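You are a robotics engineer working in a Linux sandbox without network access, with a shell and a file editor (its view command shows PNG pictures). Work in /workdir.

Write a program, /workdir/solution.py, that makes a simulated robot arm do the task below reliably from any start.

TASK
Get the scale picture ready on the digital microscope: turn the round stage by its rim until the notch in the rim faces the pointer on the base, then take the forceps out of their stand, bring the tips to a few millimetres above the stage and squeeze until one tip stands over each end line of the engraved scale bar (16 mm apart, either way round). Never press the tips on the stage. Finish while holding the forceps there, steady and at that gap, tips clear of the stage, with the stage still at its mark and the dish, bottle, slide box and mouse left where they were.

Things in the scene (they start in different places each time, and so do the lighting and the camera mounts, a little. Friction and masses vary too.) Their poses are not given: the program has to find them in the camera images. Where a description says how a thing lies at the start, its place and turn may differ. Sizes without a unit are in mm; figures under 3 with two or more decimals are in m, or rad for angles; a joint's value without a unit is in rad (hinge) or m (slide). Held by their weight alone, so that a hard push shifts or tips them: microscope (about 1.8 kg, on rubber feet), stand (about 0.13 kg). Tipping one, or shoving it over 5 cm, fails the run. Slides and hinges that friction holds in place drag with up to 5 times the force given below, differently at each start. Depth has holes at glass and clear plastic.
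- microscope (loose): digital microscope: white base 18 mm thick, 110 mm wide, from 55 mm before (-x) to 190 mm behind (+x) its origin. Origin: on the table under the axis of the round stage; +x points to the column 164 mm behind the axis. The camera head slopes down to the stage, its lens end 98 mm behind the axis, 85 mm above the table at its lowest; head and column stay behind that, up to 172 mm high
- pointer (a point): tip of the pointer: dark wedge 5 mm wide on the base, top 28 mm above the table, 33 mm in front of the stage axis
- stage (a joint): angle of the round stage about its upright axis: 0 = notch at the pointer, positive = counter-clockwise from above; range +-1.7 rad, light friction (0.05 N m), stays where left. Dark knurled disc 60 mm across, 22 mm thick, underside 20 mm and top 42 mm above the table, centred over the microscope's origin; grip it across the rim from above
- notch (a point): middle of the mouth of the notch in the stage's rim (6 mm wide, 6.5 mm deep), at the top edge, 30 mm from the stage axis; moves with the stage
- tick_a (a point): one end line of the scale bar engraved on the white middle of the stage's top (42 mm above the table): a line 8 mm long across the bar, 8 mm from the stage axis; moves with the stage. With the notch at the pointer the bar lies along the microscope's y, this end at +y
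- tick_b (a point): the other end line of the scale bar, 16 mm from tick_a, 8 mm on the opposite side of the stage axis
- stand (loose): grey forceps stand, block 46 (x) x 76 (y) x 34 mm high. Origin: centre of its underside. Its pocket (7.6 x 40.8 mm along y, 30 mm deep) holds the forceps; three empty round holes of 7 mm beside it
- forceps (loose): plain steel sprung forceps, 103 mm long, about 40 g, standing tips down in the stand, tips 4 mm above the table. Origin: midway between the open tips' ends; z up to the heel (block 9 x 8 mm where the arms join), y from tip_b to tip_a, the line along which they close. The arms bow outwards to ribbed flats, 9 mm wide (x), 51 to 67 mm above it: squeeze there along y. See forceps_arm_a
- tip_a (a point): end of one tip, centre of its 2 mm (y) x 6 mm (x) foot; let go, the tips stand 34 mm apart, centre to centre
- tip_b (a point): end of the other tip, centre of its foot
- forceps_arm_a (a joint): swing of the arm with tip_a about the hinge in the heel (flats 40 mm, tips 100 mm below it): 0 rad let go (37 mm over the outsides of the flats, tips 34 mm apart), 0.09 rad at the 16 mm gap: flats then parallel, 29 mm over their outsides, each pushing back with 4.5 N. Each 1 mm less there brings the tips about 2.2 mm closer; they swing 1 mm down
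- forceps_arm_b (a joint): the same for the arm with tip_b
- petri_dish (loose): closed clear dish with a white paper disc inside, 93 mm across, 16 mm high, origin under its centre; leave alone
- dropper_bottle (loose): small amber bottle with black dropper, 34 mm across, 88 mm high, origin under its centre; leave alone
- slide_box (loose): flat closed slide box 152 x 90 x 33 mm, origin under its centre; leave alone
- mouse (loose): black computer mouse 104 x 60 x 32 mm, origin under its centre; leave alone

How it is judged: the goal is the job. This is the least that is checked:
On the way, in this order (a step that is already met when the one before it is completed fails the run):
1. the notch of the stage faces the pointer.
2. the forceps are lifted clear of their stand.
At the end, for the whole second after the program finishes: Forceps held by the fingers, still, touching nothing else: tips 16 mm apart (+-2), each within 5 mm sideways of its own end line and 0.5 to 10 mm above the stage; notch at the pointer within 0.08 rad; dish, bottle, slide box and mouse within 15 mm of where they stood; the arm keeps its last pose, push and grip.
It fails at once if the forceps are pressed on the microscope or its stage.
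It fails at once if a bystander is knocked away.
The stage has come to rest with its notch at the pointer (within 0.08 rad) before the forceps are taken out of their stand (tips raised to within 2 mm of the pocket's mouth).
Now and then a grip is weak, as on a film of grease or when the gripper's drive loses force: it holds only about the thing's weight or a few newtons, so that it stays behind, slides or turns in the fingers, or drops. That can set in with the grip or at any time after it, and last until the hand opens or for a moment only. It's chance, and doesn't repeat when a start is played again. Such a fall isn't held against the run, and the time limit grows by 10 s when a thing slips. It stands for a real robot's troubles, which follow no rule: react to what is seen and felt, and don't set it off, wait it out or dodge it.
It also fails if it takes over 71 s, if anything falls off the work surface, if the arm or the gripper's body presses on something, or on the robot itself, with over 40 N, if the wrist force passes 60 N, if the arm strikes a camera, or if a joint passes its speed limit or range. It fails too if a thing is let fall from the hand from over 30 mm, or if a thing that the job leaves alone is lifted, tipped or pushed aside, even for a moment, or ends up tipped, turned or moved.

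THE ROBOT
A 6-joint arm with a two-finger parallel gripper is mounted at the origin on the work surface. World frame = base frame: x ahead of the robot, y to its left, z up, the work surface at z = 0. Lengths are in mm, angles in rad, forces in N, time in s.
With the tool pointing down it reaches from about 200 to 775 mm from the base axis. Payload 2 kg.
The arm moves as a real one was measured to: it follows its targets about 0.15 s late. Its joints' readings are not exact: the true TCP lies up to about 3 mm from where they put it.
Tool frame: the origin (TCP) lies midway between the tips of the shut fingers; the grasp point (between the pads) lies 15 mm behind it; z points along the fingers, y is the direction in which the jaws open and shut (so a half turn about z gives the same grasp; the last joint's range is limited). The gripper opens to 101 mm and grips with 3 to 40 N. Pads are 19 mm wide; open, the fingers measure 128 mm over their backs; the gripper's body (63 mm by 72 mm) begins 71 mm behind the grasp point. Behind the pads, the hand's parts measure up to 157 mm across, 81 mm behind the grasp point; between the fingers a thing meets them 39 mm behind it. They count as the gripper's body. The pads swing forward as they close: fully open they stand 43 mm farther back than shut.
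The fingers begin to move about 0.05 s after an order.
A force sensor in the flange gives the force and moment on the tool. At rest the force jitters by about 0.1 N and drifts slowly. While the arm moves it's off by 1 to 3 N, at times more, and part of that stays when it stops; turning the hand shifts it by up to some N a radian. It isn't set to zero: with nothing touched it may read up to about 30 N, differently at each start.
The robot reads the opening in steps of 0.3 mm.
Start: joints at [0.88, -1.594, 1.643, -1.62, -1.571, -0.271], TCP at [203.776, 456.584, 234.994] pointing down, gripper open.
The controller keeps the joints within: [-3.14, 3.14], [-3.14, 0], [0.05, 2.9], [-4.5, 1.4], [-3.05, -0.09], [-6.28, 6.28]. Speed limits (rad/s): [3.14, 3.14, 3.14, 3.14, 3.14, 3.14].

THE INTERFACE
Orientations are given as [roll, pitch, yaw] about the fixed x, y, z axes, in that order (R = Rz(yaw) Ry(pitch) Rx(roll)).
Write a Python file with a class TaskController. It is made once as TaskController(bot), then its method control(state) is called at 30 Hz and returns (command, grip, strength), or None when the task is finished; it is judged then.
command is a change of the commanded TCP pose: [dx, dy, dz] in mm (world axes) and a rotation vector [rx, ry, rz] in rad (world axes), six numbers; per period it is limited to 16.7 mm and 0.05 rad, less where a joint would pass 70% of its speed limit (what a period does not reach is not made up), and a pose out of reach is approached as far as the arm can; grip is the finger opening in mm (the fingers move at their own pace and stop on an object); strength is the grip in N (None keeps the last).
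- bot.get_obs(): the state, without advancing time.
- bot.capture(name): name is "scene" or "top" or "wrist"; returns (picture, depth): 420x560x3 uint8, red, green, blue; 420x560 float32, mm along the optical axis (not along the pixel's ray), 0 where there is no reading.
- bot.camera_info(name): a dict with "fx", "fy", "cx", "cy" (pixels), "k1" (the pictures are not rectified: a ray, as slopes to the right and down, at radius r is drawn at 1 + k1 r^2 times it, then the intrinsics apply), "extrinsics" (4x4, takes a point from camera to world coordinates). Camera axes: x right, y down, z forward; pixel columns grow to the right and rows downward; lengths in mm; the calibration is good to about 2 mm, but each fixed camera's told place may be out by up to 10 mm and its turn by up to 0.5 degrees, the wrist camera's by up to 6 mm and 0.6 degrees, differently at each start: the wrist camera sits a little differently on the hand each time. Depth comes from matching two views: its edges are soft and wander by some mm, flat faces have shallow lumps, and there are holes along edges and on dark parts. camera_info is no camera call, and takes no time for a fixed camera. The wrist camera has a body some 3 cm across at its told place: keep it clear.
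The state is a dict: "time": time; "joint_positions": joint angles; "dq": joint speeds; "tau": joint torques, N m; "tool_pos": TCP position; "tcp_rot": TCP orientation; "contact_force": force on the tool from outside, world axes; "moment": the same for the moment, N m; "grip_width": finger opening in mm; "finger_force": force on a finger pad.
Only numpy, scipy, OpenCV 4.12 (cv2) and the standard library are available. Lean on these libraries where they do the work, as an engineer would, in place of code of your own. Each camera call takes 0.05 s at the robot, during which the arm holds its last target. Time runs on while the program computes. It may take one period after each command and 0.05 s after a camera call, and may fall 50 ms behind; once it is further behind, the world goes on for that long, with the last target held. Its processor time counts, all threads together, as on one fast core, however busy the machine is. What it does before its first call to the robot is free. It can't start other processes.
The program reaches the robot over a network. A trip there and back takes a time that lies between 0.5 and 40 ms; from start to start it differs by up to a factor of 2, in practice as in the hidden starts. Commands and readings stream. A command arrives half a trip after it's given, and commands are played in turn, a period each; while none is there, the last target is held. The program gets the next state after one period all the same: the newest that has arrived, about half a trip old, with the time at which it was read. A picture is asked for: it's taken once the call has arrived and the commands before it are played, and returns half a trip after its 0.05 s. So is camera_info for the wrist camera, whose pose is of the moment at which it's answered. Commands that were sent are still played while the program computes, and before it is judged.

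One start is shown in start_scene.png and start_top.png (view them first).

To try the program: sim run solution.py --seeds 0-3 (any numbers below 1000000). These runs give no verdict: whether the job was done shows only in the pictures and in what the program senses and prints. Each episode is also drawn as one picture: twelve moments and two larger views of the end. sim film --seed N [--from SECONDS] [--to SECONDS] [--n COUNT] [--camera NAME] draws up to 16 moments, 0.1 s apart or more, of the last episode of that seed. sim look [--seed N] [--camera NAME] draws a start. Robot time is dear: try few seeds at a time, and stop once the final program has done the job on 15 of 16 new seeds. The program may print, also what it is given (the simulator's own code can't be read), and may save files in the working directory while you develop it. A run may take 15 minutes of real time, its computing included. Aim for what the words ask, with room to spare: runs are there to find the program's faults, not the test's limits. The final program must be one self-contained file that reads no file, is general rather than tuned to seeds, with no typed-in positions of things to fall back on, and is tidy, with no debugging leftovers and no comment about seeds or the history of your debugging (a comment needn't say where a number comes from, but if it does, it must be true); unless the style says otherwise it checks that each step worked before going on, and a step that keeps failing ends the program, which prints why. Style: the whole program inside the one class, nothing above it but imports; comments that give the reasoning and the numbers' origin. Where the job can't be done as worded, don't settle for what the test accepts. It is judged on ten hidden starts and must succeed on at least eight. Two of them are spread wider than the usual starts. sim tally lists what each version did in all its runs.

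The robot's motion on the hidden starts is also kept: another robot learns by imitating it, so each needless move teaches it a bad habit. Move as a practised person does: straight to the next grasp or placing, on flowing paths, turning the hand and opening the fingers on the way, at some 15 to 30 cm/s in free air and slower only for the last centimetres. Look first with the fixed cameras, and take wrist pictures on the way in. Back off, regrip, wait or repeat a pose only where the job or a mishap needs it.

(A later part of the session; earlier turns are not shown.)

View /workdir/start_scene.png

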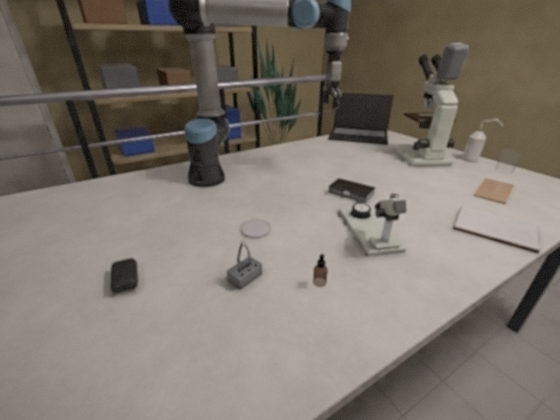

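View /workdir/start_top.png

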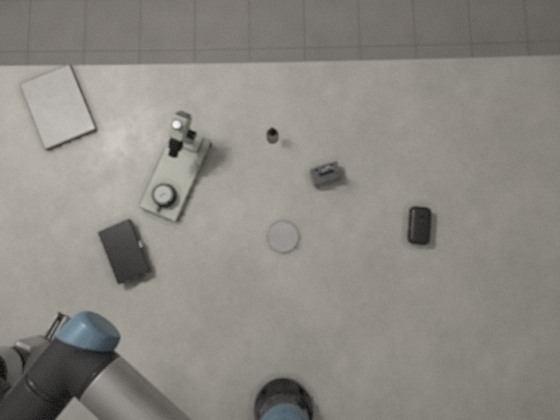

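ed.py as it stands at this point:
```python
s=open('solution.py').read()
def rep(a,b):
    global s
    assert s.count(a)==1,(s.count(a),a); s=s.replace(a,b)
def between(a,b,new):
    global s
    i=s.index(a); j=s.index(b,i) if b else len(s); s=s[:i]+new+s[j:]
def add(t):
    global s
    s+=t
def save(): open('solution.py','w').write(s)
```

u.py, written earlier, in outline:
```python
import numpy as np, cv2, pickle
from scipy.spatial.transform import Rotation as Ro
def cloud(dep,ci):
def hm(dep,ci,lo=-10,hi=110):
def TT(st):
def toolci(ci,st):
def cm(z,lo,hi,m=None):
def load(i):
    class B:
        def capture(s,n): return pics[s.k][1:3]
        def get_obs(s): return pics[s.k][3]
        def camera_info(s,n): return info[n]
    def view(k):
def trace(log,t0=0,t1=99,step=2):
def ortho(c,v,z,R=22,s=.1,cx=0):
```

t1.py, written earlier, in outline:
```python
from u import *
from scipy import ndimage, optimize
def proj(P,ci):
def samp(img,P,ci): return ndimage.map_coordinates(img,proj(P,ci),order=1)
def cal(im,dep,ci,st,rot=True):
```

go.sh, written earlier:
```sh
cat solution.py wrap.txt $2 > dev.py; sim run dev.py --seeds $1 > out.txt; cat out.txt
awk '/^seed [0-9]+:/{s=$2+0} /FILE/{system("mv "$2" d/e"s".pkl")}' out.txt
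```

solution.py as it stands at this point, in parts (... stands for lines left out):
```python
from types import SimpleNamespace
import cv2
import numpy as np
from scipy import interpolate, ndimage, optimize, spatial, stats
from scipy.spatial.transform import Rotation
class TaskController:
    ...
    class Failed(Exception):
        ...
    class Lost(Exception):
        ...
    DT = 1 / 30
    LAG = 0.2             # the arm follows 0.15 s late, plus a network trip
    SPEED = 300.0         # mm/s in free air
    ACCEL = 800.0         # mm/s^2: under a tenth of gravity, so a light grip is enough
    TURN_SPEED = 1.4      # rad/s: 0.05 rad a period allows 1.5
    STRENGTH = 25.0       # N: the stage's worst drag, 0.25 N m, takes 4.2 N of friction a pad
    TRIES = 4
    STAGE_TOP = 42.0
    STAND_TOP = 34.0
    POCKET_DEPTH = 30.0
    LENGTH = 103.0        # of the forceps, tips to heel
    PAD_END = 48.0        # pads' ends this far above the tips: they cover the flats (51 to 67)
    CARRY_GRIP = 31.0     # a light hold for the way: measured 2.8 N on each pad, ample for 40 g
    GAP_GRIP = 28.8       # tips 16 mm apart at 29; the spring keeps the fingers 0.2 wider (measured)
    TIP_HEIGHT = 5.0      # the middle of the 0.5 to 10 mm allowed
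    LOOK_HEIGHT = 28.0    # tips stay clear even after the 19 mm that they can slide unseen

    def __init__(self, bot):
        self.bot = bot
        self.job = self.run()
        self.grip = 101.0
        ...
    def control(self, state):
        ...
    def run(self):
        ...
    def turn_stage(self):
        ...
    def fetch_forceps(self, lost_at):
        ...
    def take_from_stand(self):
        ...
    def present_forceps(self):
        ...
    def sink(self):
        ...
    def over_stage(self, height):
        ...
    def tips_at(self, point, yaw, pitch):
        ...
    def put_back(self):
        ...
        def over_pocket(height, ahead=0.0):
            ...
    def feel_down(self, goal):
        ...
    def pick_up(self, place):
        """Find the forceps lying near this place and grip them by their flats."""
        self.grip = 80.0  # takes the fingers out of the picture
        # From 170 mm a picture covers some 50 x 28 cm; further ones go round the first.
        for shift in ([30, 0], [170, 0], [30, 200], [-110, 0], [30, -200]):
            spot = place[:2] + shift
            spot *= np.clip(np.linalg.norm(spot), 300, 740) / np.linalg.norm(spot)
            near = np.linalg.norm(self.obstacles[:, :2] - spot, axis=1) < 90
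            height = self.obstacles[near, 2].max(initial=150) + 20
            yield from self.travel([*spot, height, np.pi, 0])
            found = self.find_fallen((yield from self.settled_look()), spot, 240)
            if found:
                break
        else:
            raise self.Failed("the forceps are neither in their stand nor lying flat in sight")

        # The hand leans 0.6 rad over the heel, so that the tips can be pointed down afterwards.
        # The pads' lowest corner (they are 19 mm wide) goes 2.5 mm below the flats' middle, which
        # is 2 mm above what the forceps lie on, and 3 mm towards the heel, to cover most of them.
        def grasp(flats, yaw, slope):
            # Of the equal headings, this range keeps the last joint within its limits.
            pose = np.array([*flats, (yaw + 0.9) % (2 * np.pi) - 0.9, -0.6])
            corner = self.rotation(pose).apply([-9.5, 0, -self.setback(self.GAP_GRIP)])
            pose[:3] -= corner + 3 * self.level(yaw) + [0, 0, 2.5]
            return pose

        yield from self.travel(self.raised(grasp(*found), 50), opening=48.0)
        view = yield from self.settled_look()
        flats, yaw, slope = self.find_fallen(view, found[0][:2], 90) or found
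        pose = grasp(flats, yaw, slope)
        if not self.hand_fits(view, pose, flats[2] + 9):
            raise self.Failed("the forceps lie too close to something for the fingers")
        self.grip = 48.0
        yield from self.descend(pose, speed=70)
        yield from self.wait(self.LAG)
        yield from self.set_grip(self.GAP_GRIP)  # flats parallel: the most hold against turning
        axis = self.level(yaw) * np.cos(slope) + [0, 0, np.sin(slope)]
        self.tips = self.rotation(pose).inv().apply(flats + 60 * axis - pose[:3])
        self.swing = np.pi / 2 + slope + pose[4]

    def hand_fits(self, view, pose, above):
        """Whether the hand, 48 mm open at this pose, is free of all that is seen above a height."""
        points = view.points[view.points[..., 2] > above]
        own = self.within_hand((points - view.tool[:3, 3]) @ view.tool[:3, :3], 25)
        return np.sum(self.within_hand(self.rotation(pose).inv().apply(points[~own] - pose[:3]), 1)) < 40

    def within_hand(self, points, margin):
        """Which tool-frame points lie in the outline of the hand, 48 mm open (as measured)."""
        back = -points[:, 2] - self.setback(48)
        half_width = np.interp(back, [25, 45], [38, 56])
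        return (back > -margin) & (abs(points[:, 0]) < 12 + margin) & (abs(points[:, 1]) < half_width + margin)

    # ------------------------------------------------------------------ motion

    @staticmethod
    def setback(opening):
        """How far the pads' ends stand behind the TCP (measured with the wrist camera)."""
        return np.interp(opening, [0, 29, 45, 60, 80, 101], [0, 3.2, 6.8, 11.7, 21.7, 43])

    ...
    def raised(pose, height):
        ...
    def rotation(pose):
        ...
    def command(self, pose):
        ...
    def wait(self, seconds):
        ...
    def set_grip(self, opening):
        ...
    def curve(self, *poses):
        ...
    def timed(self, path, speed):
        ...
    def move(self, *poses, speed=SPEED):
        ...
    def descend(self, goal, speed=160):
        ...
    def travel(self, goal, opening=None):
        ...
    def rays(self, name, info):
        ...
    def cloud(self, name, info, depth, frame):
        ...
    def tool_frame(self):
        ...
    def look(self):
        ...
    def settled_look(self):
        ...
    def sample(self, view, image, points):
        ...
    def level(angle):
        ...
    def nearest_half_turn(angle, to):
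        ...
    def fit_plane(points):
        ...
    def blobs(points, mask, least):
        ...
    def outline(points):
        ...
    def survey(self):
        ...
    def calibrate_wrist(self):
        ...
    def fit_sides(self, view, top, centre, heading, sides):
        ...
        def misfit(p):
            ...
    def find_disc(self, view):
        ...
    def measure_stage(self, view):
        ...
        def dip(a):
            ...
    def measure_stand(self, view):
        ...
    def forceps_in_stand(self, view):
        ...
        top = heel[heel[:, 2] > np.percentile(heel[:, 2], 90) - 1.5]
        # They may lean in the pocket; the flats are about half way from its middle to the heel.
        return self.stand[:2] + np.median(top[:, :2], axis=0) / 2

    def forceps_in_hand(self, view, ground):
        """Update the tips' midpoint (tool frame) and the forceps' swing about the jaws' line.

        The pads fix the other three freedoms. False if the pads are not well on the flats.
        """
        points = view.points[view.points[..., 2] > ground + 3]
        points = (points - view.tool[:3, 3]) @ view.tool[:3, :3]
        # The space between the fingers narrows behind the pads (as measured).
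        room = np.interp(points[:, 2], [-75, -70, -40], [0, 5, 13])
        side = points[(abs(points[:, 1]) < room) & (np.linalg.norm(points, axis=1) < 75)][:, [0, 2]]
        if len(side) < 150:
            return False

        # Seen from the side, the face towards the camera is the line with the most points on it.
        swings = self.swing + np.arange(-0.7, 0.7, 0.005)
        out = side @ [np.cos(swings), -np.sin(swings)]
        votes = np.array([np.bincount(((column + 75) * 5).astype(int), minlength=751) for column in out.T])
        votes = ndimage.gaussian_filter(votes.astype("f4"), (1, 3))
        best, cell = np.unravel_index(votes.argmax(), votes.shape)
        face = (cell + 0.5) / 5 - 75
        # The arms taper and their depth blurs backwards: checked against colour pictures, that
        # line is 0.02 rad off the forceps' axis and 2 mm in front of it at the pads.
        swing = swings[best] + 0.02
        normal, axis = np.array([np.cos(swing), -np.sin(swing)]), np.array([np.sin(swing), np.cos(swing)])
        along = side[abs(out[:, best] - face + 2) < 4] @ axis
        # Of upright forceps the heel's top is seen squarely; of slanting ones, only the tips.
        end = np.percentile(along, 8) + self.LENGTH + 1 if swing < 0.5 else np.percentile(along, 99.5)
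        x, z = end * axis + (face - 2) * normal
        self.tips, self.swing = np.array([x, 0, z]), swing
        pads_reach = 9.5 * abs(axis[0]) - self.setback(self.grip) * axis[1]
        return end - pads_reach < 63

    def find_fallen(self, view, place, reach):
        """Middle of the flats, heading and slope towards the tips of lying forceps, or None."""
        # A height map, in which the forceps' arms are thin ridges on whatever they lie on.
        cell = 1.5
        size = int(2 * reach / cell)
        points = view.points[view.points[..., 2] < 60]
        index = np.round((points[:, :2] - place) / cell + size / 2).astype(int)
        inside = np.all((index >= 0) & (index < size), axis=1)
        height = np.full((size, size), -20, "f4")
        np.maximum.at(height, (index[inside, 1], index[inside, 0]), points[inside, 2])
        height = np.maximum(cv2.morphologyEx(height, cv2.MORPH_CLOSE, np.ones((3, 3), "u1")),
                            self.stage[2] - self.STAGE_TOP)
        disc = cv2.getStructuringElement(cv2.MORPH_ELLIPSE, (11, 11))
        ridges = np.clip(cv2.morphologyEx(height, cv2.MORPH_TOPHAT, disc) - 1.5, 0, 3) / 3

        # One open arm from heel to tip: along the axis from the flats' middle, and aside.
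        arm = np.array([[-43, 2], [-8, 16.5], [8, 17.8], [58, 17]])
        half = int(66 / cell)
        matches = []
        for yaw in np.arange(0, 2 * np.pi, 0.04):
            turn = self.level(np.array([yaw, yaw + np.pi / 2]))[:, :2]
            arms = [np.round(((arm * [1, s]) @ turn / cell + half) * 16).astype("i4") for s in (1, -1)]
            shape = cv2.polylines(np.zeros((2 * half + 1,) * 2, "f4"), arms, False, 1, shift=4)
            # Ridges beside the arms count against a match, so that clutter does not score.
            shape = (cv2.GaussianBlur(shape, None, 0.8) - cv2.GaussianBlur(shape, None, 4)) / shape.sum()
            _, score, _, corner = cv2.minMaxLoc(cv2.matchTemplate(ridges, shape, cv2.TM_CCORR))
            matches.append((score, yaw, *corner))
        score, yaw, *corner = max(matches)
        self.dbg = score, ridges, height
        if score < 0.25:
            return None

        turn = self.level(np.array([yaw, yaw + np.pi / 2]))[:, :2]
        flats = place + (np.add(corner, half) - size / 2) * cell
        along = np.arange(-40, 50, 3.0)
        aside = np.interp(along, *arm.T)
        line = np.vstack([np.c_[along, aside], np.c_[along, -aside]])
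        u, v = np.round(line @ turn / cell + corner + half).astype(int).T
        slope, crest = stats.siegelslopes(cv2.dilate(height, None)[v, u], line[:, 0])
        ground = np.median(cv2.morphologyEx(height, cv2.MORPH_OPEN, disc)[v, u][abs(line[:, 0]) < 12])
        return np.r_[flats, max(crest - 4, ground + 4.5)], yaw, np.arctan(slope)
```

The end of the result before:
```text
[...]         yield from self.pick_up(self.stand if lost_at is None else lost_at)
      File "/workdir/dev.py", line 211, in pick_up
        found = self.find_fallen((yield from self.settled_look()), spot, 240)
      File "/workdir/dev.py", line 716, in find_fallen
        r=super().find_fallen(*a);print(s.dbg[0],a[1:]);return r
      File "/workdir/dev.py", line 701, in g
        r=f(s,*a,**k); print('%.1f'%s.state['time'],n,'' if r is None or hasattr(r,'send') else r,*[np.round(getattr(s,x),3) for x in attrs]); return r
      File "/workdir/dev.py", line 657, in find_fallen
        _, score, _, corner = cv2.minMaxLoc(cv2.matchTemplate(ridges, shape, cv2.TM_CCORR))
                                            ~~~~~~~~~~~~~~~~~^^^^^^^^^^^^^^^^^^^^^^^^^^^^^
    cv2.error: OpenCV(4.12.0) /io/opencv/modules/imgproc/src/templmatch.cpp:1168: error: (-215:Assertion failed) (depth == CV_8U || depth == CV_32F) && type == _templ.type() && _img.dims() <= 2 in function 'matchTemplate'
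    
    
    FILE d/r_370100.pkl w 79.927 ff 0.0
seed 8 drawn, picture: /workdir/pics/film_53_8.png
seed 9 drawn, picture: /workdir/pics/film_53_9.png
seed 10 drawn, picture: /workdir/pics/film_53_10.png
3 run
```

```bash
cd /workdir; python3 - <<'E'
from ed import *
rep("                            self.stage[2] - self.STAGE_TOP)","                            np.float32(self.stage[2] - self.STAGE_TOP))");save()
E
cat > t3.py <<'E'
from u import *
import sys,time
r=[]
for a in sys.argv[1:]:
    i,k=map(int,a.split(':'));c,view,log,pics=load(i);v=view(k);t=time.process_time();f=c.find_fallen(v,v.tool[:2,3],240);print(a,f,c.dbg[0],time.process_time()-t)
    z=lambda a:cv2.resize(a.transpose(1,0,2),(420,420))
    im=pics[k][1][...,::-1].copy()
    if f:
        from t1 import proj
        ci=dict(c.lens,extrinsics=v.camera);p,q=[tuple(int(x) for x in proj(q,ci)[::-1]) for q in (f[0],f[0]+59*c.level(f[1]))];cv2.line(im,p,q,(0,0,255))
    r.append(np.hstack([im,z(cm(c.dbg[1],0,1)),z(cm(c.dbg[2],-5,35))]))
cv2.imwrite('a.png',np.vstack(r))
E
python3 t3.py 8:-1 9:-1 10:-1
```

View /workdir/a.png

```text
8:-1 (array([476.288, 248.862,   1.377]), np.float64(0.92), np.float64(-0.03386276871136263)) 0.41624653339385986 0.1836187920000001
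9:-1 (array([573.138, -94.614,   3.101]), np.float64(2.2800000000000002), np.float64(-0.006939537588587931)) 0.4569181203842163 0.18507603500000003
10:-1 None 0.20215515792369843 0.1795518359999999
```

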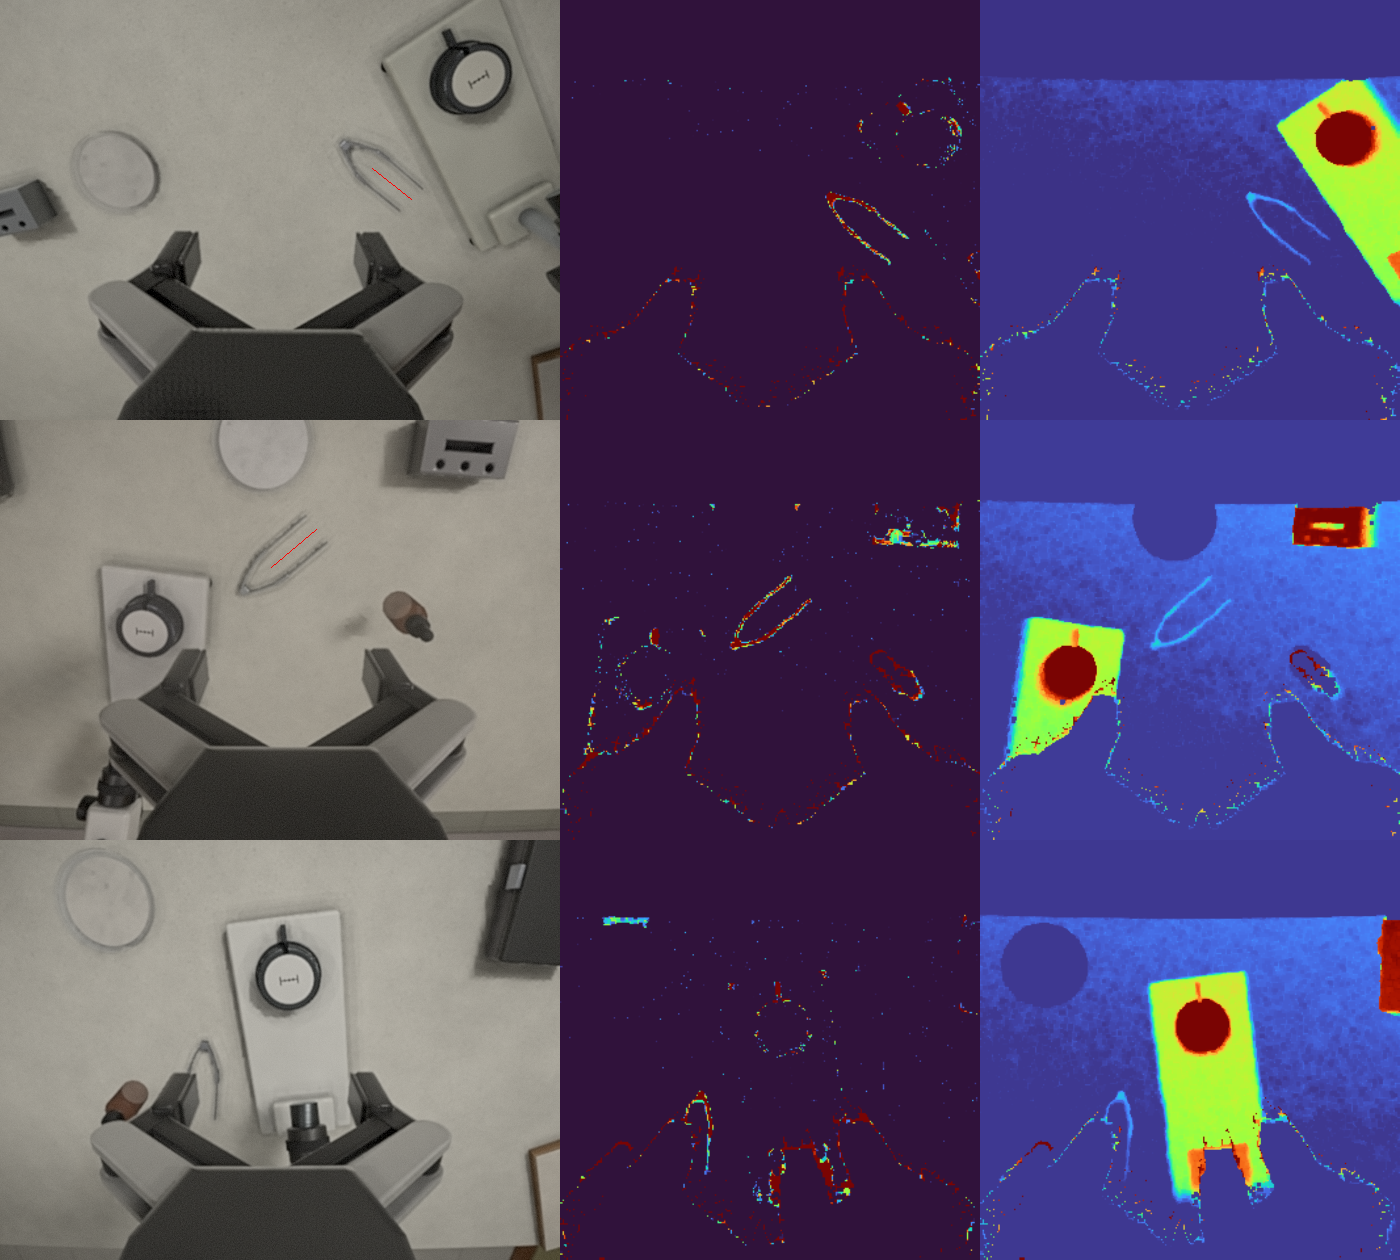

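```bash
cd /workdir; python3 - <<'E'
from ed import *
rep("np.float32(self.stage[2] - self.STAGE_TOP))","np.float32(self.stage[2] - self.STAGE_TOP - 3))  # holes: just under the table")
rep("        points = view.points[view.points[..., 2] < 60]\n","""        # The hand and tall things are left out, with their blurred edges.
        tall = cv2.dilate((view.points[..., 2] > 60).astype("u1"), np.ones((7, 7), "u1"))
        points = view.points[(tall == 0) & np.isfinite(view.points[..., 2])]
""")
rep("self.grip = 80.0  # takes","self.grip = 101.0  # takes")
rep("score < 0.25:","score < 0.22:  # forceps in full view were measured to score over 0.4")
between("        yield from self.travel(self.raised(grasp(*found), 50)","        yield from self.descend(pose, speed=70)",'''        # The top camera's points are a centimetre out, so they only serve for the tall things.
        self.check_room(grasp(*found[:2]), self.obstacles[self.obstacles[:, 2] > 55], margin=12, stray=2)
        self.grip = 48.0
        yield from self.travel(self.raised(grasp(*found[:2]), 70))
        view = yield from self.settled_look()
        found = self.find_fallen(view, found[0][:2], 90)
        if not found:
            raise self.Failed("a closer look does not show the fallen forceps")
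        flats, yaw, slope = found
        pose = grasp(flats, yaw)
        points = view.points[abs(view.points[..., 2] - flats[2] - 24) < 16]
        self.check_room(pose, points, margin=0, stray=60)
''')
rep("def grasp(flats, yaw, slope)","def grasp(flats, yaw)")
between("    def hand_fits","    # ------------------------------------------------------------------ motion",'''    def check_room(self, pose, points, margin, stray):
        """Stop if more than a few stray points lie where the hand, 48 mm open, would be."""
        x, y, z = self.rotation(pose).inv().apply(points - pose[:3]).T
        back = -z - self.setback(48)
        half_width = np.interp(back, [25, 45], [38, 56])  # pads, then knuckles (measured)
        half_thickness = np.interp(back, [25, 75, 80], [10, 13, 32])
        if np.sum((back > -margin) & (abs(x) < half_thickness + margin) & (abs(y) < half_width + margin)) > stray:
            raise self.Failed("the forceps lie too close to something for the hand")

''')
save()
E
bash go.sh 8-11 inj_drop.txt
```

```text
seed 8: ran (16.15 s, 0.34 s of it while the program computed)
  peaks (forces smoothed over 0.04 s; joint_speed as a share of its limit): {'wrist_N': 10.51, 'joint_speed': 0.52}
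  printed:
    2.9 measure_stage 0.5892036732050574 [385.016 319.55   38.723] 3.738
    5.4 measure_stage 0.004203673205069869 [385.607 319.508  38.948] 3.736
    5.6 take_from_stand 
    8.2 measure_stand  [ 525.761 -150.748   29.446] 3.383
    8.2 forceps_in_stand [ 525.815 -151.152]
    DROP 0.3337364281446365 [479.559   6.363 110.628]
    The forceps slipped out of the fingers.
    11.2 pick_up 
    12.3 find_fallen (array([453.442, 243.354,   5.887]), np.float64(1.56), np.float64(0.0802491120613566))
    0.5196061134338379 (array([472.942, 129.354]), 240)
    14.6 find_fallen (array([451.942, 241.854,   6.196]), np.float64(1.52), np.float64(0.09243015189686123))
    0.5539067983627319 (array([453.442, 243.354]), 90)
    Stopped: the forceps lie too close to something for the hand
    FILE d/r_363257.pkl w 47.894000000000005 ff 0.0
seed 9: ran (21.09 s, 0.3 s of it while the program computed)
  peaks (forces smoothed over 0.04 s; joint_speed as a share of its limit): {'wrist_N': 7.08, 'joint_speed': 0.52}
  printed:
    3.9 measure_stage 1.074203673205047 [ 631.465 -223.081   39.514] 3.001
    6.8 measure_stage -0.0007963267949300246 [ 631.833 -223.8     39.213] 3.0
    7.1 take_from_stand 
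    9.1 measure_stand  [461.446  72.31   31.364] 3.08
    9.1 forceps_in_stand [461.569  71.992]
    DROP 0.15780908996948362 [488.958  25.946 107.101]
    The forceps slipped out of the fingers.
    11.7 pick_up 
    12.7 find_fallen (array([573.131, -95.994,   3.101]), np.float64(2.2800000000000002), np.float64(-0.006447848883310743))
    0.46767666935920715 (array([582.131, -83.994]), 240)
    14.6 find_fallen (array([573.131, -94.494,   3.536]), np.float64(2.2800000000000002), np.float64(-0.021436606456456588))
    0.49167683720588684 (array([573.131, -95.994]), 90)
    18.6 measure_stage -0.005796326794929918 [ 632.297 -222.57    39.66 ] 3.008
    18.6 forceps_in_hand True [41.96   0.    36.646] 0.919
    19.7 forceps_in_hand True [43.725  0.    34.729] 0.944
    Done: notch -0.006 rad from the pointer, tips 6.0 mm above the stage and 2.4 mm aside, opening 28.9 mm.
    FILE d/r_345817.pkl w 28.923000000000002 ff 4.240597486495972
seed 10: ran (24.83 s, 0.31 s of it while the program computed)
  peaks (forces smoothed over 0.04 s; joint_speed as a share of its limit): {'wrist_N': 9.44, 'joint_speed': 0.59}
  printed:
    2.7 measure_stage 1.0142036732050483 [515.298 180.848  39.335] 3.263
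    5.7 measure_stage 0.009203673205069762 [515.808 180.432  39.181] 3.261
    5.9 take_from_stand 
    8.5 measure_stand  [ 415.831 -312.733   30.747] 3.059
    8.5 forceps_in_stand [ 415.921 -312.884]
    DROP 0.7563016795801127 [492.138  60.107 111.656]
    The forceps slipped out of the fingers.
    12.2 pick_up 
    13.2 find_fallen (array([635.03 ,  82.547,   0.521]), np.float64(6.16), np.float64(-0.06588703225490597))
    0.43767398595809937 (array([543.53 , 168.047]), 240)
    16.6 find_fallen (array([636.53 ,  82.547,   0.98 ]), np.float64(6.16), np.float64(-0.03624848126054302))
    0.5054264664649963 (array([635.03 ,  82.547]), 90)
    22.4 measure_stage -0.0007963267949300246 [515.78  181.407  39.412] 3.27
    22.4 forceps_in_hand True [42.231  0.    37.548] 0.91
    23.4 forceps_in_hand True [43.368  0.    36.952] 0.92
    Done: notch -0.001 rad from the pointer, tips 5.1 mm above the stage and 1.4 mm aside, opening 28.9 mm.
    FILE d/r_370100.pkl w 28.923000000000002 ff 4.2724719643592834
seed 11: ran (21.7 s, 0.31 s of it while the program computed)
  peaks (forces smoothed over 0.04 s; joint_speed as a share of its limit): {'wrist_N': 11.97, 'joint_speed': 0.58}
  printed:
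    2.4 measure_stage 0.6492036732050561 [390.327 291.491  38.698] 2.846
    4.9 measure_stage 0.004203673205069869 [390.735 291.111  38.945] 2.842
    5.2 take_from_stand 
    7.9 measure_stand  [ 447.394 -239.26    29.647] 2.737
    7.9 forceps_in_stand [ 446.697 -239.625]
    DROP 0.6999549004833018 [408.244 132.03  111.305]
    The forceps slipped out of the fingers.
    11.5 pick_up 
    12.6 find_fallen (array([333.492, 197.518,   1.867]), np.float64(4.44), np.float64(-0.025279229282019488))
    0.47201234102249146 (array([424.992, 256.018]), 240)
    14.7 find_fallen (array([334.992, 196.018,   2.074]), np.float64(4.44), np.float64(-0.02084283480791047))
    0.49620604515075684 (array([333.492, 197.518]), 90)
    19.2 measure_stage 0.004203673205069869 [391.175 291.556  38.582] 2.842
    19.2 forceps_in_hand True [42.144  0.    35.394] 0.925
    20.3 forceps_in_hand True [42.877  0.    35.099] 0.93
    Done: notch 0.004 rad from the pointer, tips 4.8 mm above the stage and 0.9 mm aside, opening 28.9 mm.
    FILE d/r_337699.pkl w 28.923000000000002 ff 4.287262771103997
seed 8 drawn, picture: /workdir/pics/film_57_8.png
seed 9 drawn, picture: /workdir/pics/film_57_9.png
seed 10 drawn, picture: /workdir/pics/film_57_10.png
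seed 11 drawn, picture: /workdir/pics/film_57_11.png
4 run
```

```bash
cd /workdir; cat > t4.py <<'E'
from u import *
from t1 import proj
import sys
def draw(c,v,im,g):
    ci=dict(c.lens,extrinsics=v.camera);n=np.array([np.cos(c.swing),0,-np.sin(c.swing)]);W=lambda p:v.tool[:3]@[*p,1]
    v0,u0=[int(a) for a in proj(W(c.tips),ci)];o=cv2.resize(im[v0-35:v0+35,u0-35:u0+35,::-1],None,fx=6,fy=6,interpolation=cv2.INTER_CUBIC)
    for s in(1,-1):
        b,a=proj(W(c.tips+3*n+[0,s*g,0]),ci);cv2.circle(o,(int((a-u0+35.5)*6),int((b-v0+35.5)*6)),3,(0,0,255))
    return o
if __name__=='__main__':
  r=[]
  for i in (9,10,11):
    c,view,log,pics=load(i);q=[]
    for k in (-2,-1):
        c.swing=.95;c.grip=28.8;v=view(k);c.forceps_in_hand(v,c.stage[2]);q.append(draw(c,v,pics[k][1],8))
    r.append(np.hstack(q+[pics[-1][1][:,70:490,::-1],load(i if i!=11 else 8)[3][-3 if i!=11 else -1][1][:,70:490,::-1]]))
  cv2.imwrite('a.png',np.vstack(r))
  trace(load(9)[2],15.6,17.2,3)
E
python3 t4.py
```

View /workdir/a.png

```text
15.64 [568.9 -89.4  39.5] [ -0.1  -0.  -13.6] [ 2.28 -0.6 ] F [-0.4  1.5  0.9] Mz -0.13 g 48.0 47.9 0.00
15.74 [568.9 -89.4  32.5] [ -0.1  -0.  -13.6] [ 2.28 -0.6 ] F [-0.5  1.9  0.6] Mz -0.13 g 48.0 47.9 0.00
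15.84 [568.9 -89.5  25.5] [ -0.1  -0.  -13.2] [ 2.28 -0.6 ] F [-0.6  1.6  0.3] Mz -0.12 g 48.0 47.9 0.00
15.94 [568.9 -89.4  18.7] [ -0.1  -0.  -11.4] [ 2.28 -0.6 ] F [-1.   1.8  0.6] Mz -0.13 g 48.0 47.9 0.00
16.04 [568.8 -89.4  12.4] [-0.  -0.  -7.8] [ 2.28 -0.6 ] F [-0.9  1.6  0. ] Mz -0.12 g 48.0 47.9 0.00
16.14 [568.8 -89.4   7.8] [-0.  -0.1 -4. ] [ 2.28 -0.6 ] F [-0.7  2.1 -0.1] Mz -0.14 g 48.0 47.9 0.00
16.24 [568.8 -89.4   5.2] [ 0.  -0.1 -1.4] [ 2.28 -0.6 ] F [-0.8  2.   0.1] Mz -0.14 g 48.0 47.9 0.00
16.34 [568.8 -89.4   4.1] [ 0.  -0.  -0.4] [ 2.28 -0.6 ] F [-0.7  1.6  0.4] Mz -0.12 g 48.0 47.9 0.00
16.44 [568.8 -89.4   3.9] [-0.  -0.1 -0.1] [ 2.28 -0.6 ] F [-0.6  1.6  0.5] Mz -0.13 g 28.8 47.9 0.00
16.54 [568.9 -89.4   3.8] [-0. -0. -0.] [ 2.28 -0.6 ] F [-0.5  1.6  0.4] Mz -0.13 g 28.8 46.0 0.00
16.64 [568.8 -89.4   3.8] [-0.  -0.  -0.1] [ 2.28 -0.6 ] F [-0.9  1.5  3.4] Mz -0.14 g 28.8 33.6 2.04
16.74 [569.  -89.4   4.2] [-0.2 -0.1 -0.2] [ 2.28 -0.6 ] F [-0.6  1.6  5.9] Mz -0.13 g 28.8 29.2 4.74
16.84 [569.  -89.4   4.2] [-0.2 -0.1  3.1] [ 2.28 -0.6 ] F [-0.8  1.8  5.2] Mz -0.14 g 28.8 29.2 4.72
16.94 [568.8 -89.4   4.9] [-0.  -0.1 13.8] [ 2.28 -0.6 ] F [-0.5  1.6 -1. ] Mz -0.11 g 28.8 28.9 4.21
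17.04 [568.7 -89.3   9.7] [ 0.2 -0.2 30.2] [ 2.28 -0.6 ] F [-1.   1.4 -2.3] Mz -0.13 g 28.8 28.9 4.21
17.14 [568.7 -89.3  22.3] [ 0.1 -0.1 45.3] [ 2.28 -0.6 ] F [-0.6  1.7 -2.1] Mz -0.13 g 28.8 28.9 4.21
```

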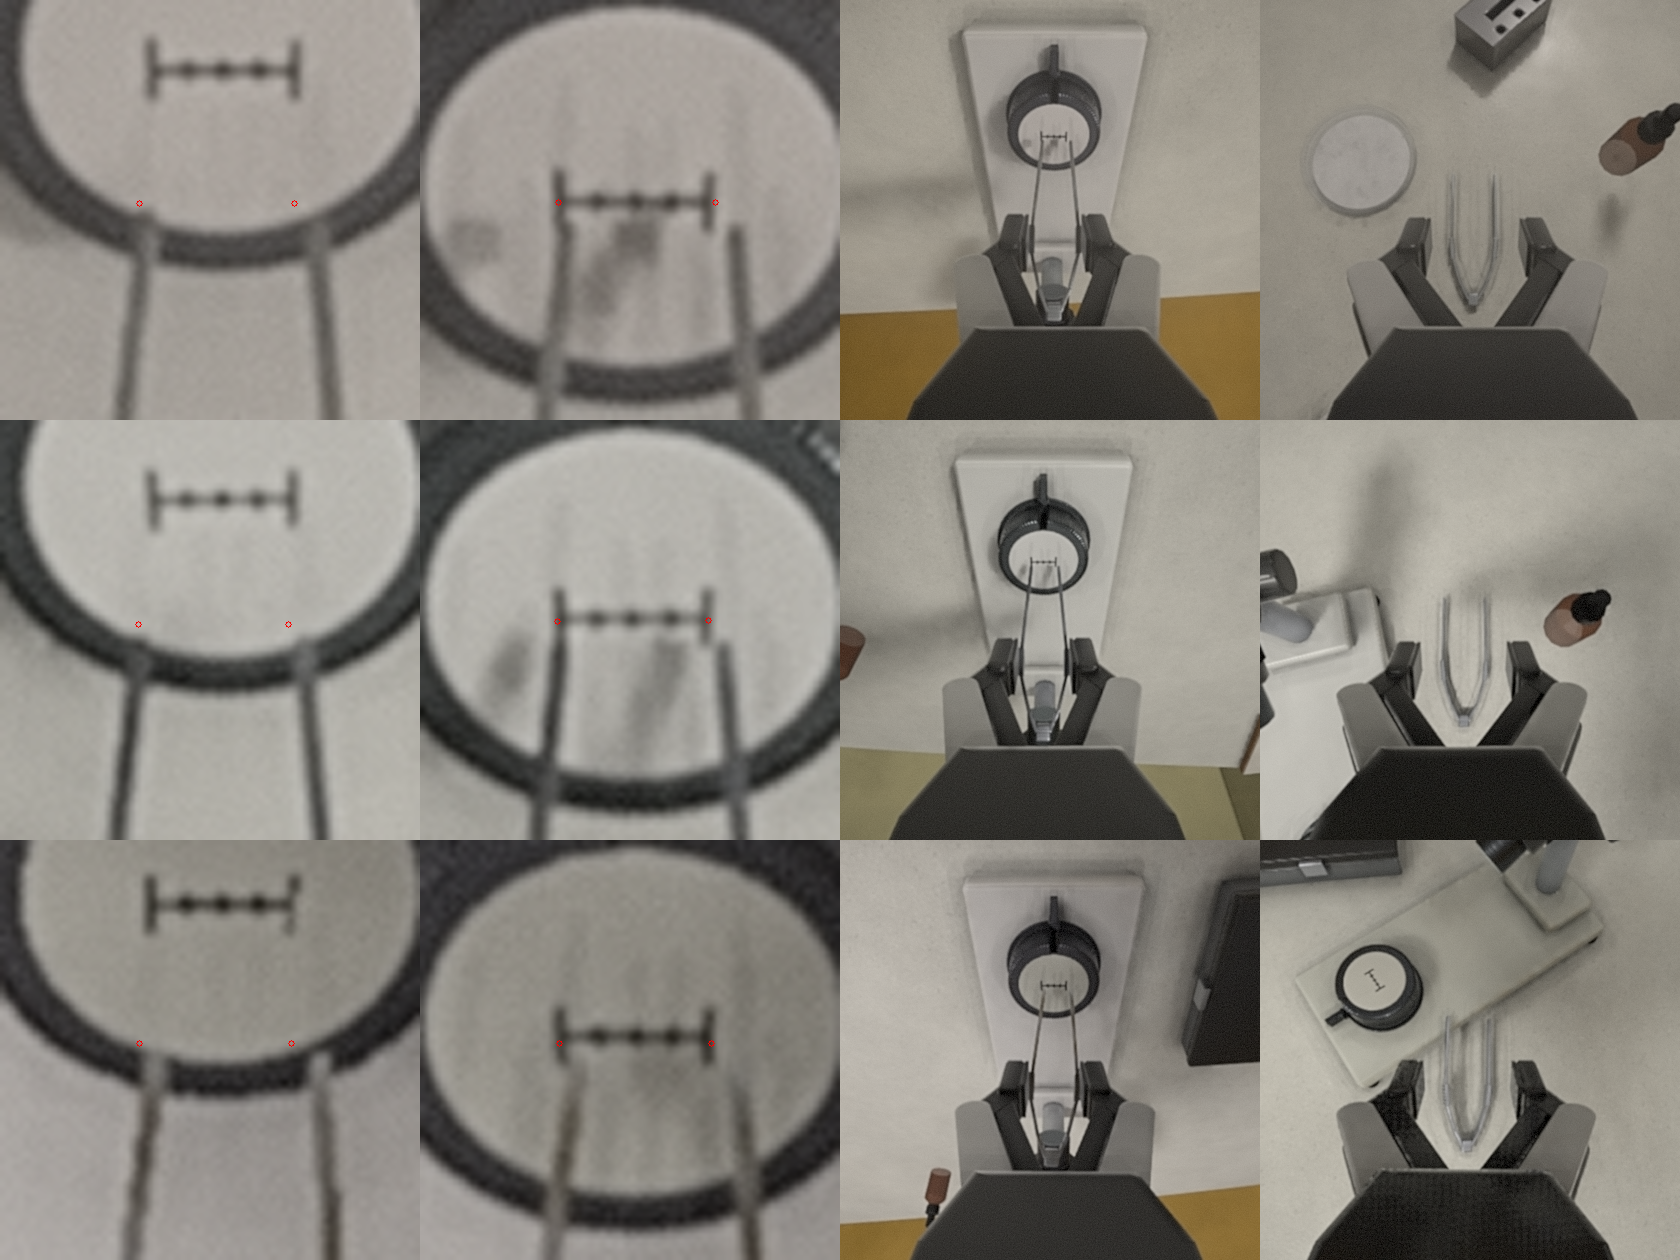

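```bash
cd /workdir; cat > t5.py <<'E'
from t4 import *
q=[]
for i in (2,3,4,5,6,7,9,10,11):
    c,view,log,pics=load(i)
    for k in (-2,-1):
        c.swing=.95 if i>8 else 0;c.grip=28.8;v=view(k);c.forceps_in_hand(v,c.stage[2])
        a=np.array([np.sin(c.swing),0,np.cos(c.swing)]);n=np.array([a[2],0,-a[0]])
        P=v.points[v.points[...,2]>c.stage[2]+3];P=(P-v.tool[:3,3])@v.tool[:3,:3]-c.tips;al=P@a;m=(abs(P@n)<4)&(abs(P[:,1])<np.interp(al,[-105,-60],[6,16]))&(al>-115)&(al<10)
        lo=m&(al>-25);ys=[np.median(P[lo&(P[:,1]*s>0),1]) for s in(1,-1)]
        print(i,k,np.percentile(al[m&(abs(P[:,1])<13)],[.5,2,8,99.5]).round(1),'y',np.round(np.mean(ys),1),end=' ')
        y=np.arange(-18,18,.1);s=np.arange(6,-40,-.1);G=c.tips+3*n+s[:,None,None]*a+y[None,:,None]*np.array([0,1,0])
        g=c.sample(v,v.grey,G@v.tool[:3,:3].T+v.tool[:3,3]);print()
        if k==-1:
            o=cv2.cvtColor(cv2.normalize(g,None,0,255,32).astype('u1'),8)
            for sg in(1,-1):
                for e in(-1,1):cv2.line(o,(int(180+sg*(80+e*10)),60),(int(180+sg*(80+42+e*10)),460),(0,0,255))
            q.append(o)
q.append(0*q[0]);cv2.imwrite('a.png',np.vstack([np.hstack(q[:5]),np.hstack(q[5:])]))
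E
python3 t5.py
```

View /workdir/a.png

```text
2 -2 [-104.7 -104.5 -104.1    5.7] y 0.5 
2 -1 [-104.8 -104.6 -104.     1.2] y 0.1 
3 -2 [-105.1 -104.8 -104.1    4.3] y 0.3 
3 -1 [-105.1 -104.6 -104.     1.3] y 0.4 
4 -2 [-104.8 -104.6 -104.1    3.4] y 0.6 
4 -1 [-105.  -104.6 -104.1    1.7] y 0.6 
5 -2 [-104.8 -104.6 -104.     5.8] y 0.2 
5 -1 [-105.2 -104.7 -104.     1.3] y 0.3 
6 -2 [-105.1 -104.8 -104.1    6.3] y 0.6 
6 -1 [-104.9 -104.6 -104.     1.4] y 0.8 
7 -2 [-105.2 -104.7 -104.     4. ] y -0.0 
7 -1 [-104.9 -104.6 -104.     1.6] y 0.2 
9 -2 [-106.2 -105.8 -103.9   -0.2] y 1.2 
9 -1 [-106.3 -105.7 -103.5   -0.1] y 1.2 
10 -2 [-106.4 -105.7 -103.5   -1. ] y 0.6 
10 -1 [-106.3 -105.6 -103.5   -0. ] y 0.8 
11 -2 [-106.7 -105.8 -104.2   -0.3] y 1.9 
11 -1 [-107.7 -106.8 -104.6   -0. ] y 1.9
```

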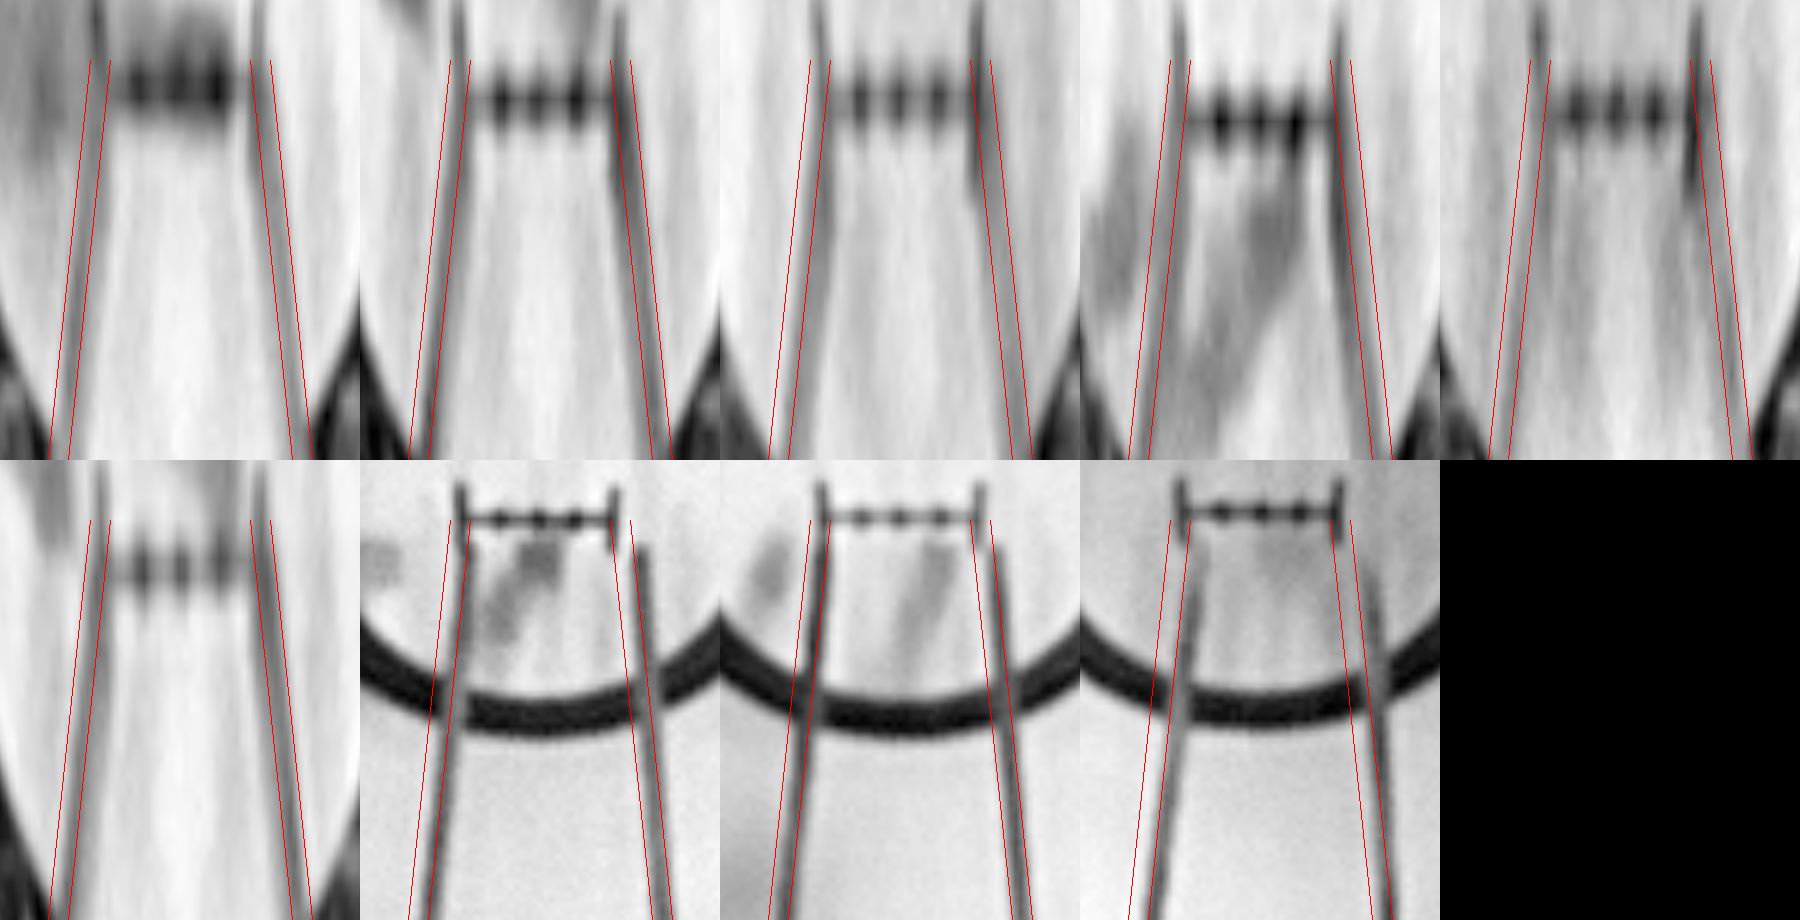

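```bash
cd /workdir; python3 - <<'E'
from ed import *
between("        side = points[(abs","        if len(side) < 150",'''        points = points[(abs(points[:, 1]) < room) & (np.linalg.norm(points, axis=1) < 75)]
        side = points[:, [0, 2]]
''')
between("        along = side[abs(","        pads_reach =",'''        own = abs(out[:, best] - face + 2) < 4
        along, y = side[own] @ axis, points[own, 1]
        # The solid heel shows better in depth than the thin tips, which have swung 1 mm down.
        end = np.percentile(along, 2) + self.LENGTH + 1
        arms = [y[(abs(along - end + 15) < 15) & (y * sign > 0)] for sign in (1, -1)]
        middle = np.mean([np.median(arm) for arm in arms]) if min(map(len, arms)) > 10 else 0.0
        x, z = end * axis + (face - 2) * normal
        self.tips, self.swing = np.array([x, middle, z]), swing
        # The flats end 67 mm above the tips; at least 4 mm of them must be on the pads.
''')
rep("The pads fix the other three freedoms. False if","False if")
rep("TIP_HEIGHT = 5.0 ","TIP_HEIGHT = 5.25")
rep("        self.dbg = score, ridges, height\n","")
save()
E
sed -i 's/print(s.dbg\[0\],a\[1:\]);//' inj_drop.txt
bash go.sh 20-29 | grep -v -e drawn -e measure_stand -e forceps_in_stand -e printed -e FILE -e take_from
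```

```text
seed 20: ran (15.96 s)
  peaks (forces smoothed over 0.04 s; joint_speed as a share of its limit): {'wrist_N': 6.76, 'joint_speed': 0.49}
    3.9 measure_stage 0.4942036732050594 [ 549.159 -291.467   38.935] 3.134
    6.2 measure_stage 0.009203673205069762 [ 549.577 -291.959   38.86 ] 3.129
    13.3 measure_stage 0.024203673205069443 [ 548.589 -291.23    38.779] 3.128
    13.3 forceps_in_hand True [-0.7    0.362 44.423] 0.0
    14.5 forceps_in_hand True [-0.077  0.282 44.511] 0.005
    Done: notch 0.024 rad from the pointer, tips 5.5 mm above the stage and 0.8 mm aside, opening 28.9 mm.
seed 21: ran (13.98 s)
  peaks (forces smoothed over 0.04 s; joint_speed as a share of its limit): {'wrist_N': 13.14, 'joint_speed': 0.59}
    2.4 measure_stage 0.609203673205057 [449.166 243.805  39.793] 2.81
    4.9 measure_stage 0.004203673205069869 [449.52  243.179  39.682] 2.81
    11.3 measure_stage 0.03420367320506923 [448.629 244.333  40.039] 2.808
    11.3 forceps_in_hand True [-1.324  0.078 44.836] -0.005
    12.5 forceps_in_hand True [-0.9    0.252 45.159] 0.0
    Done: notch 0.034 rad from the pointer, tips 5.5 mm above the stage and 0.7 mm aside, opening 28.9 mm.
seed 22: ran (13.12 s)
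  peaks (forces smoothed over 0.04 s; joint_speed as a share of its limit): {'wrist_N': 9.69, 'joint_speed': 0.51}
    3.3 measure_stage 0.6892036732050553 [508.893 -89.048  39.032] 2.924
    5.8 measure_stage 0.009203673205069762 [509.304 -89.548  39.044] 2.919
    10.4 measure_stage 0.009203673205069762 [508.344 -88.749  39.093] 2.926
    10.4 forceps_in_hand True [-1.523  0.401 44.659] -0.005
    11.7 forceps_in_hand True [-0.677  0.323 44.701] 0.005
    Done: notch 0.009 rad from the pointer, tips 5.7 mm above the stage and 1.1 mm aside, opening 28.9 mm.
seed 23: ran (6.83 s, 0.05 s of it while the program computed)
  peaks (forces smoothed over 0.04 s; joint_speed as a share of its limit): {'wrist_N': 9.66, 'joint_speed': 0.56}
    2.8 measure_stage 0.7842036732050532 [575.922 188.393  39.911] 3.003
    Stopped: the stage's white middle can't be made out
seed 24: ran (14.63 s)
  peaks (forces smoothed over 0.04 s; joint_speed as a share of its limit): {'wrist_N': 8.55, 'joint_speed': 0.55}
    3.6 measure_stage 0.47920367320505974 [ 449.635 -265.49    38.837] 3.231
    5.9 measure_stage -0.005796326794929918 [ 450.072 -265.812   38.976] 3.238
    12.0 measure_stage -0.005796326794929918 [ 449.062 -265.156   39.176] 3.239
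    12.0 forceps_in_hand True [-0.7   -0.007 44.883] 0.0
    13.2 forceps_in_hand True [-0.276  0.014 44.881] 0.005
    Done: notch -0.006 rad from the pointer, tips 5.8 mm above the stage and 0.6 mm aside, opening 28.9 mm.
seed 25: ran (14.57 s)
  peaks (forces smoothed over 0.04 s; joint_speed as a share of its limit): {'wrist_N': 10.89, 'joint_speed': 0.61}
    2.9 measure_stage 1.034203673205048 [474.926  37.928  39.544] 3.22
    5.9 measure_stage -0.0007963267949300246 [475.577  36.926  39.461] 3.213
    11.9 measure_stage -0.0007963267949300246 [474.3    38.437  39.92 ] 3.224
    11.9 forceps_in_hand True [-0.726  0.658 45.176] -0.005
    13.1 forceps_in_hand True [-0.3    0.544 45.284] 0.0
    Done: notch -0.001 rad from the pointer, tips 5.8 mm above the stage and 0.6 mm aside, opening 28.9 mm.
seed 26: ran (13.69 s)
  peaks (forces smoothed over 0.04 s; joint_speed as a share of its limit): {'wrist_N': 10.04, 'joint_speed': 0.59}
    2.6 measure_stage 0.8342036732050522 [526.402 178.426  39.019] 3.061
    5.3 measure_stage -0.0007963267949300246 [526.901 178.136  39.166] 3.056
    11.1 measure_stage 0.009203673205069762 [525.738 178.978  38.989] 3.059
    11.1 forceps_in_hand True [-0.922  0.199 44.31 ] -0.005
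    12.3 forceps_in_hand True [-0.078  0.384 44.451] 0.005
    Done: notch 0.009 rad from the pointer, tips 5.4 mm above the stage and 1.1 mm aside, opening 28.9 mm.
seed 27: ran (14.02 s)
  peaks (forces smoothed over 0.04 s; joint_speed as a share of its limit): {'wrist_N': 11.3, 'joint_speed': 0.45}
    3.4 measure_stage 1.1292036732050459 [ 501.188 -126.194   39.132] 2.64
    6.4 measure_stage 0.004203673205069869 [ 501.362 -126.815   39.027] 2.632
    11.3 measure_stage -0.0007963267949300246 [ 500.74  -125.777   39.209] 2.637
    11.3 forceps_in_hand True [-0.9    0.273 44.719] 0.0
    12.6 forceps_in_hand True [-0.9    0.403 44.893] 0.0
    Done: notch -0.001 rad from the pointer, tips 5.7 mm above the stage and 0.2 mm aside, opening 28.9 mm.
seed 28: ran (14.18 s)
  peaks (forces smoothed over 0.04 s; joint_speed as a share of its limit): {'wrist_N': 8.01, 'joint_speed': 0.54}
    2.7 measure_stage 0.5042036732050592 [648.71  288.775  38.704] 2.566
    5.1 measure_stage -0.005796326794929918 [649.175 288.064  38.78 ] 2.567
    11.6 measure_stage -0.005796326794929918 [648.3   289.422  39.041] 2.567
    11.6 forceps_in_hand True [-0.7    0.505 45.068] 0.0
    12.8 forceps_in_hand True [-0.5    1.164 45.122] 0.0
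    Done: notch -0.006 rad from the pointer, tips 5.7 mm above the stage and 1.0 mm aside, opening 28.9 mm.
seed 29: ran (14.67 s)
  peaks (forces smoothed over 0.04 s; joint_speed as a share of its limit): {'wrist_N': 10.69, 'joint_speed': 0.61}
    2.7 measure_stage 1.0892036732050467 [491.482 116.226  39.471] 3.234
    5.8 measure_stage 0.009203673205069762 [491.996 115.802  39.474] 3.229
    12.1 measure_stage 0.014203673205069656 [490.729 116.629  39.758] 3.236
    12.1 forceps_in_hand True [-0.275  0.335 44.956] 0.005
    13.2 forceps_in_hand True [-0.475  0.236 45.082] 0.005
    Done: notch 0.014 rad from the pointer, tips 5.6 mm above the stage and 0.1 mm aside, opening 28.9 mm.
10 run
```

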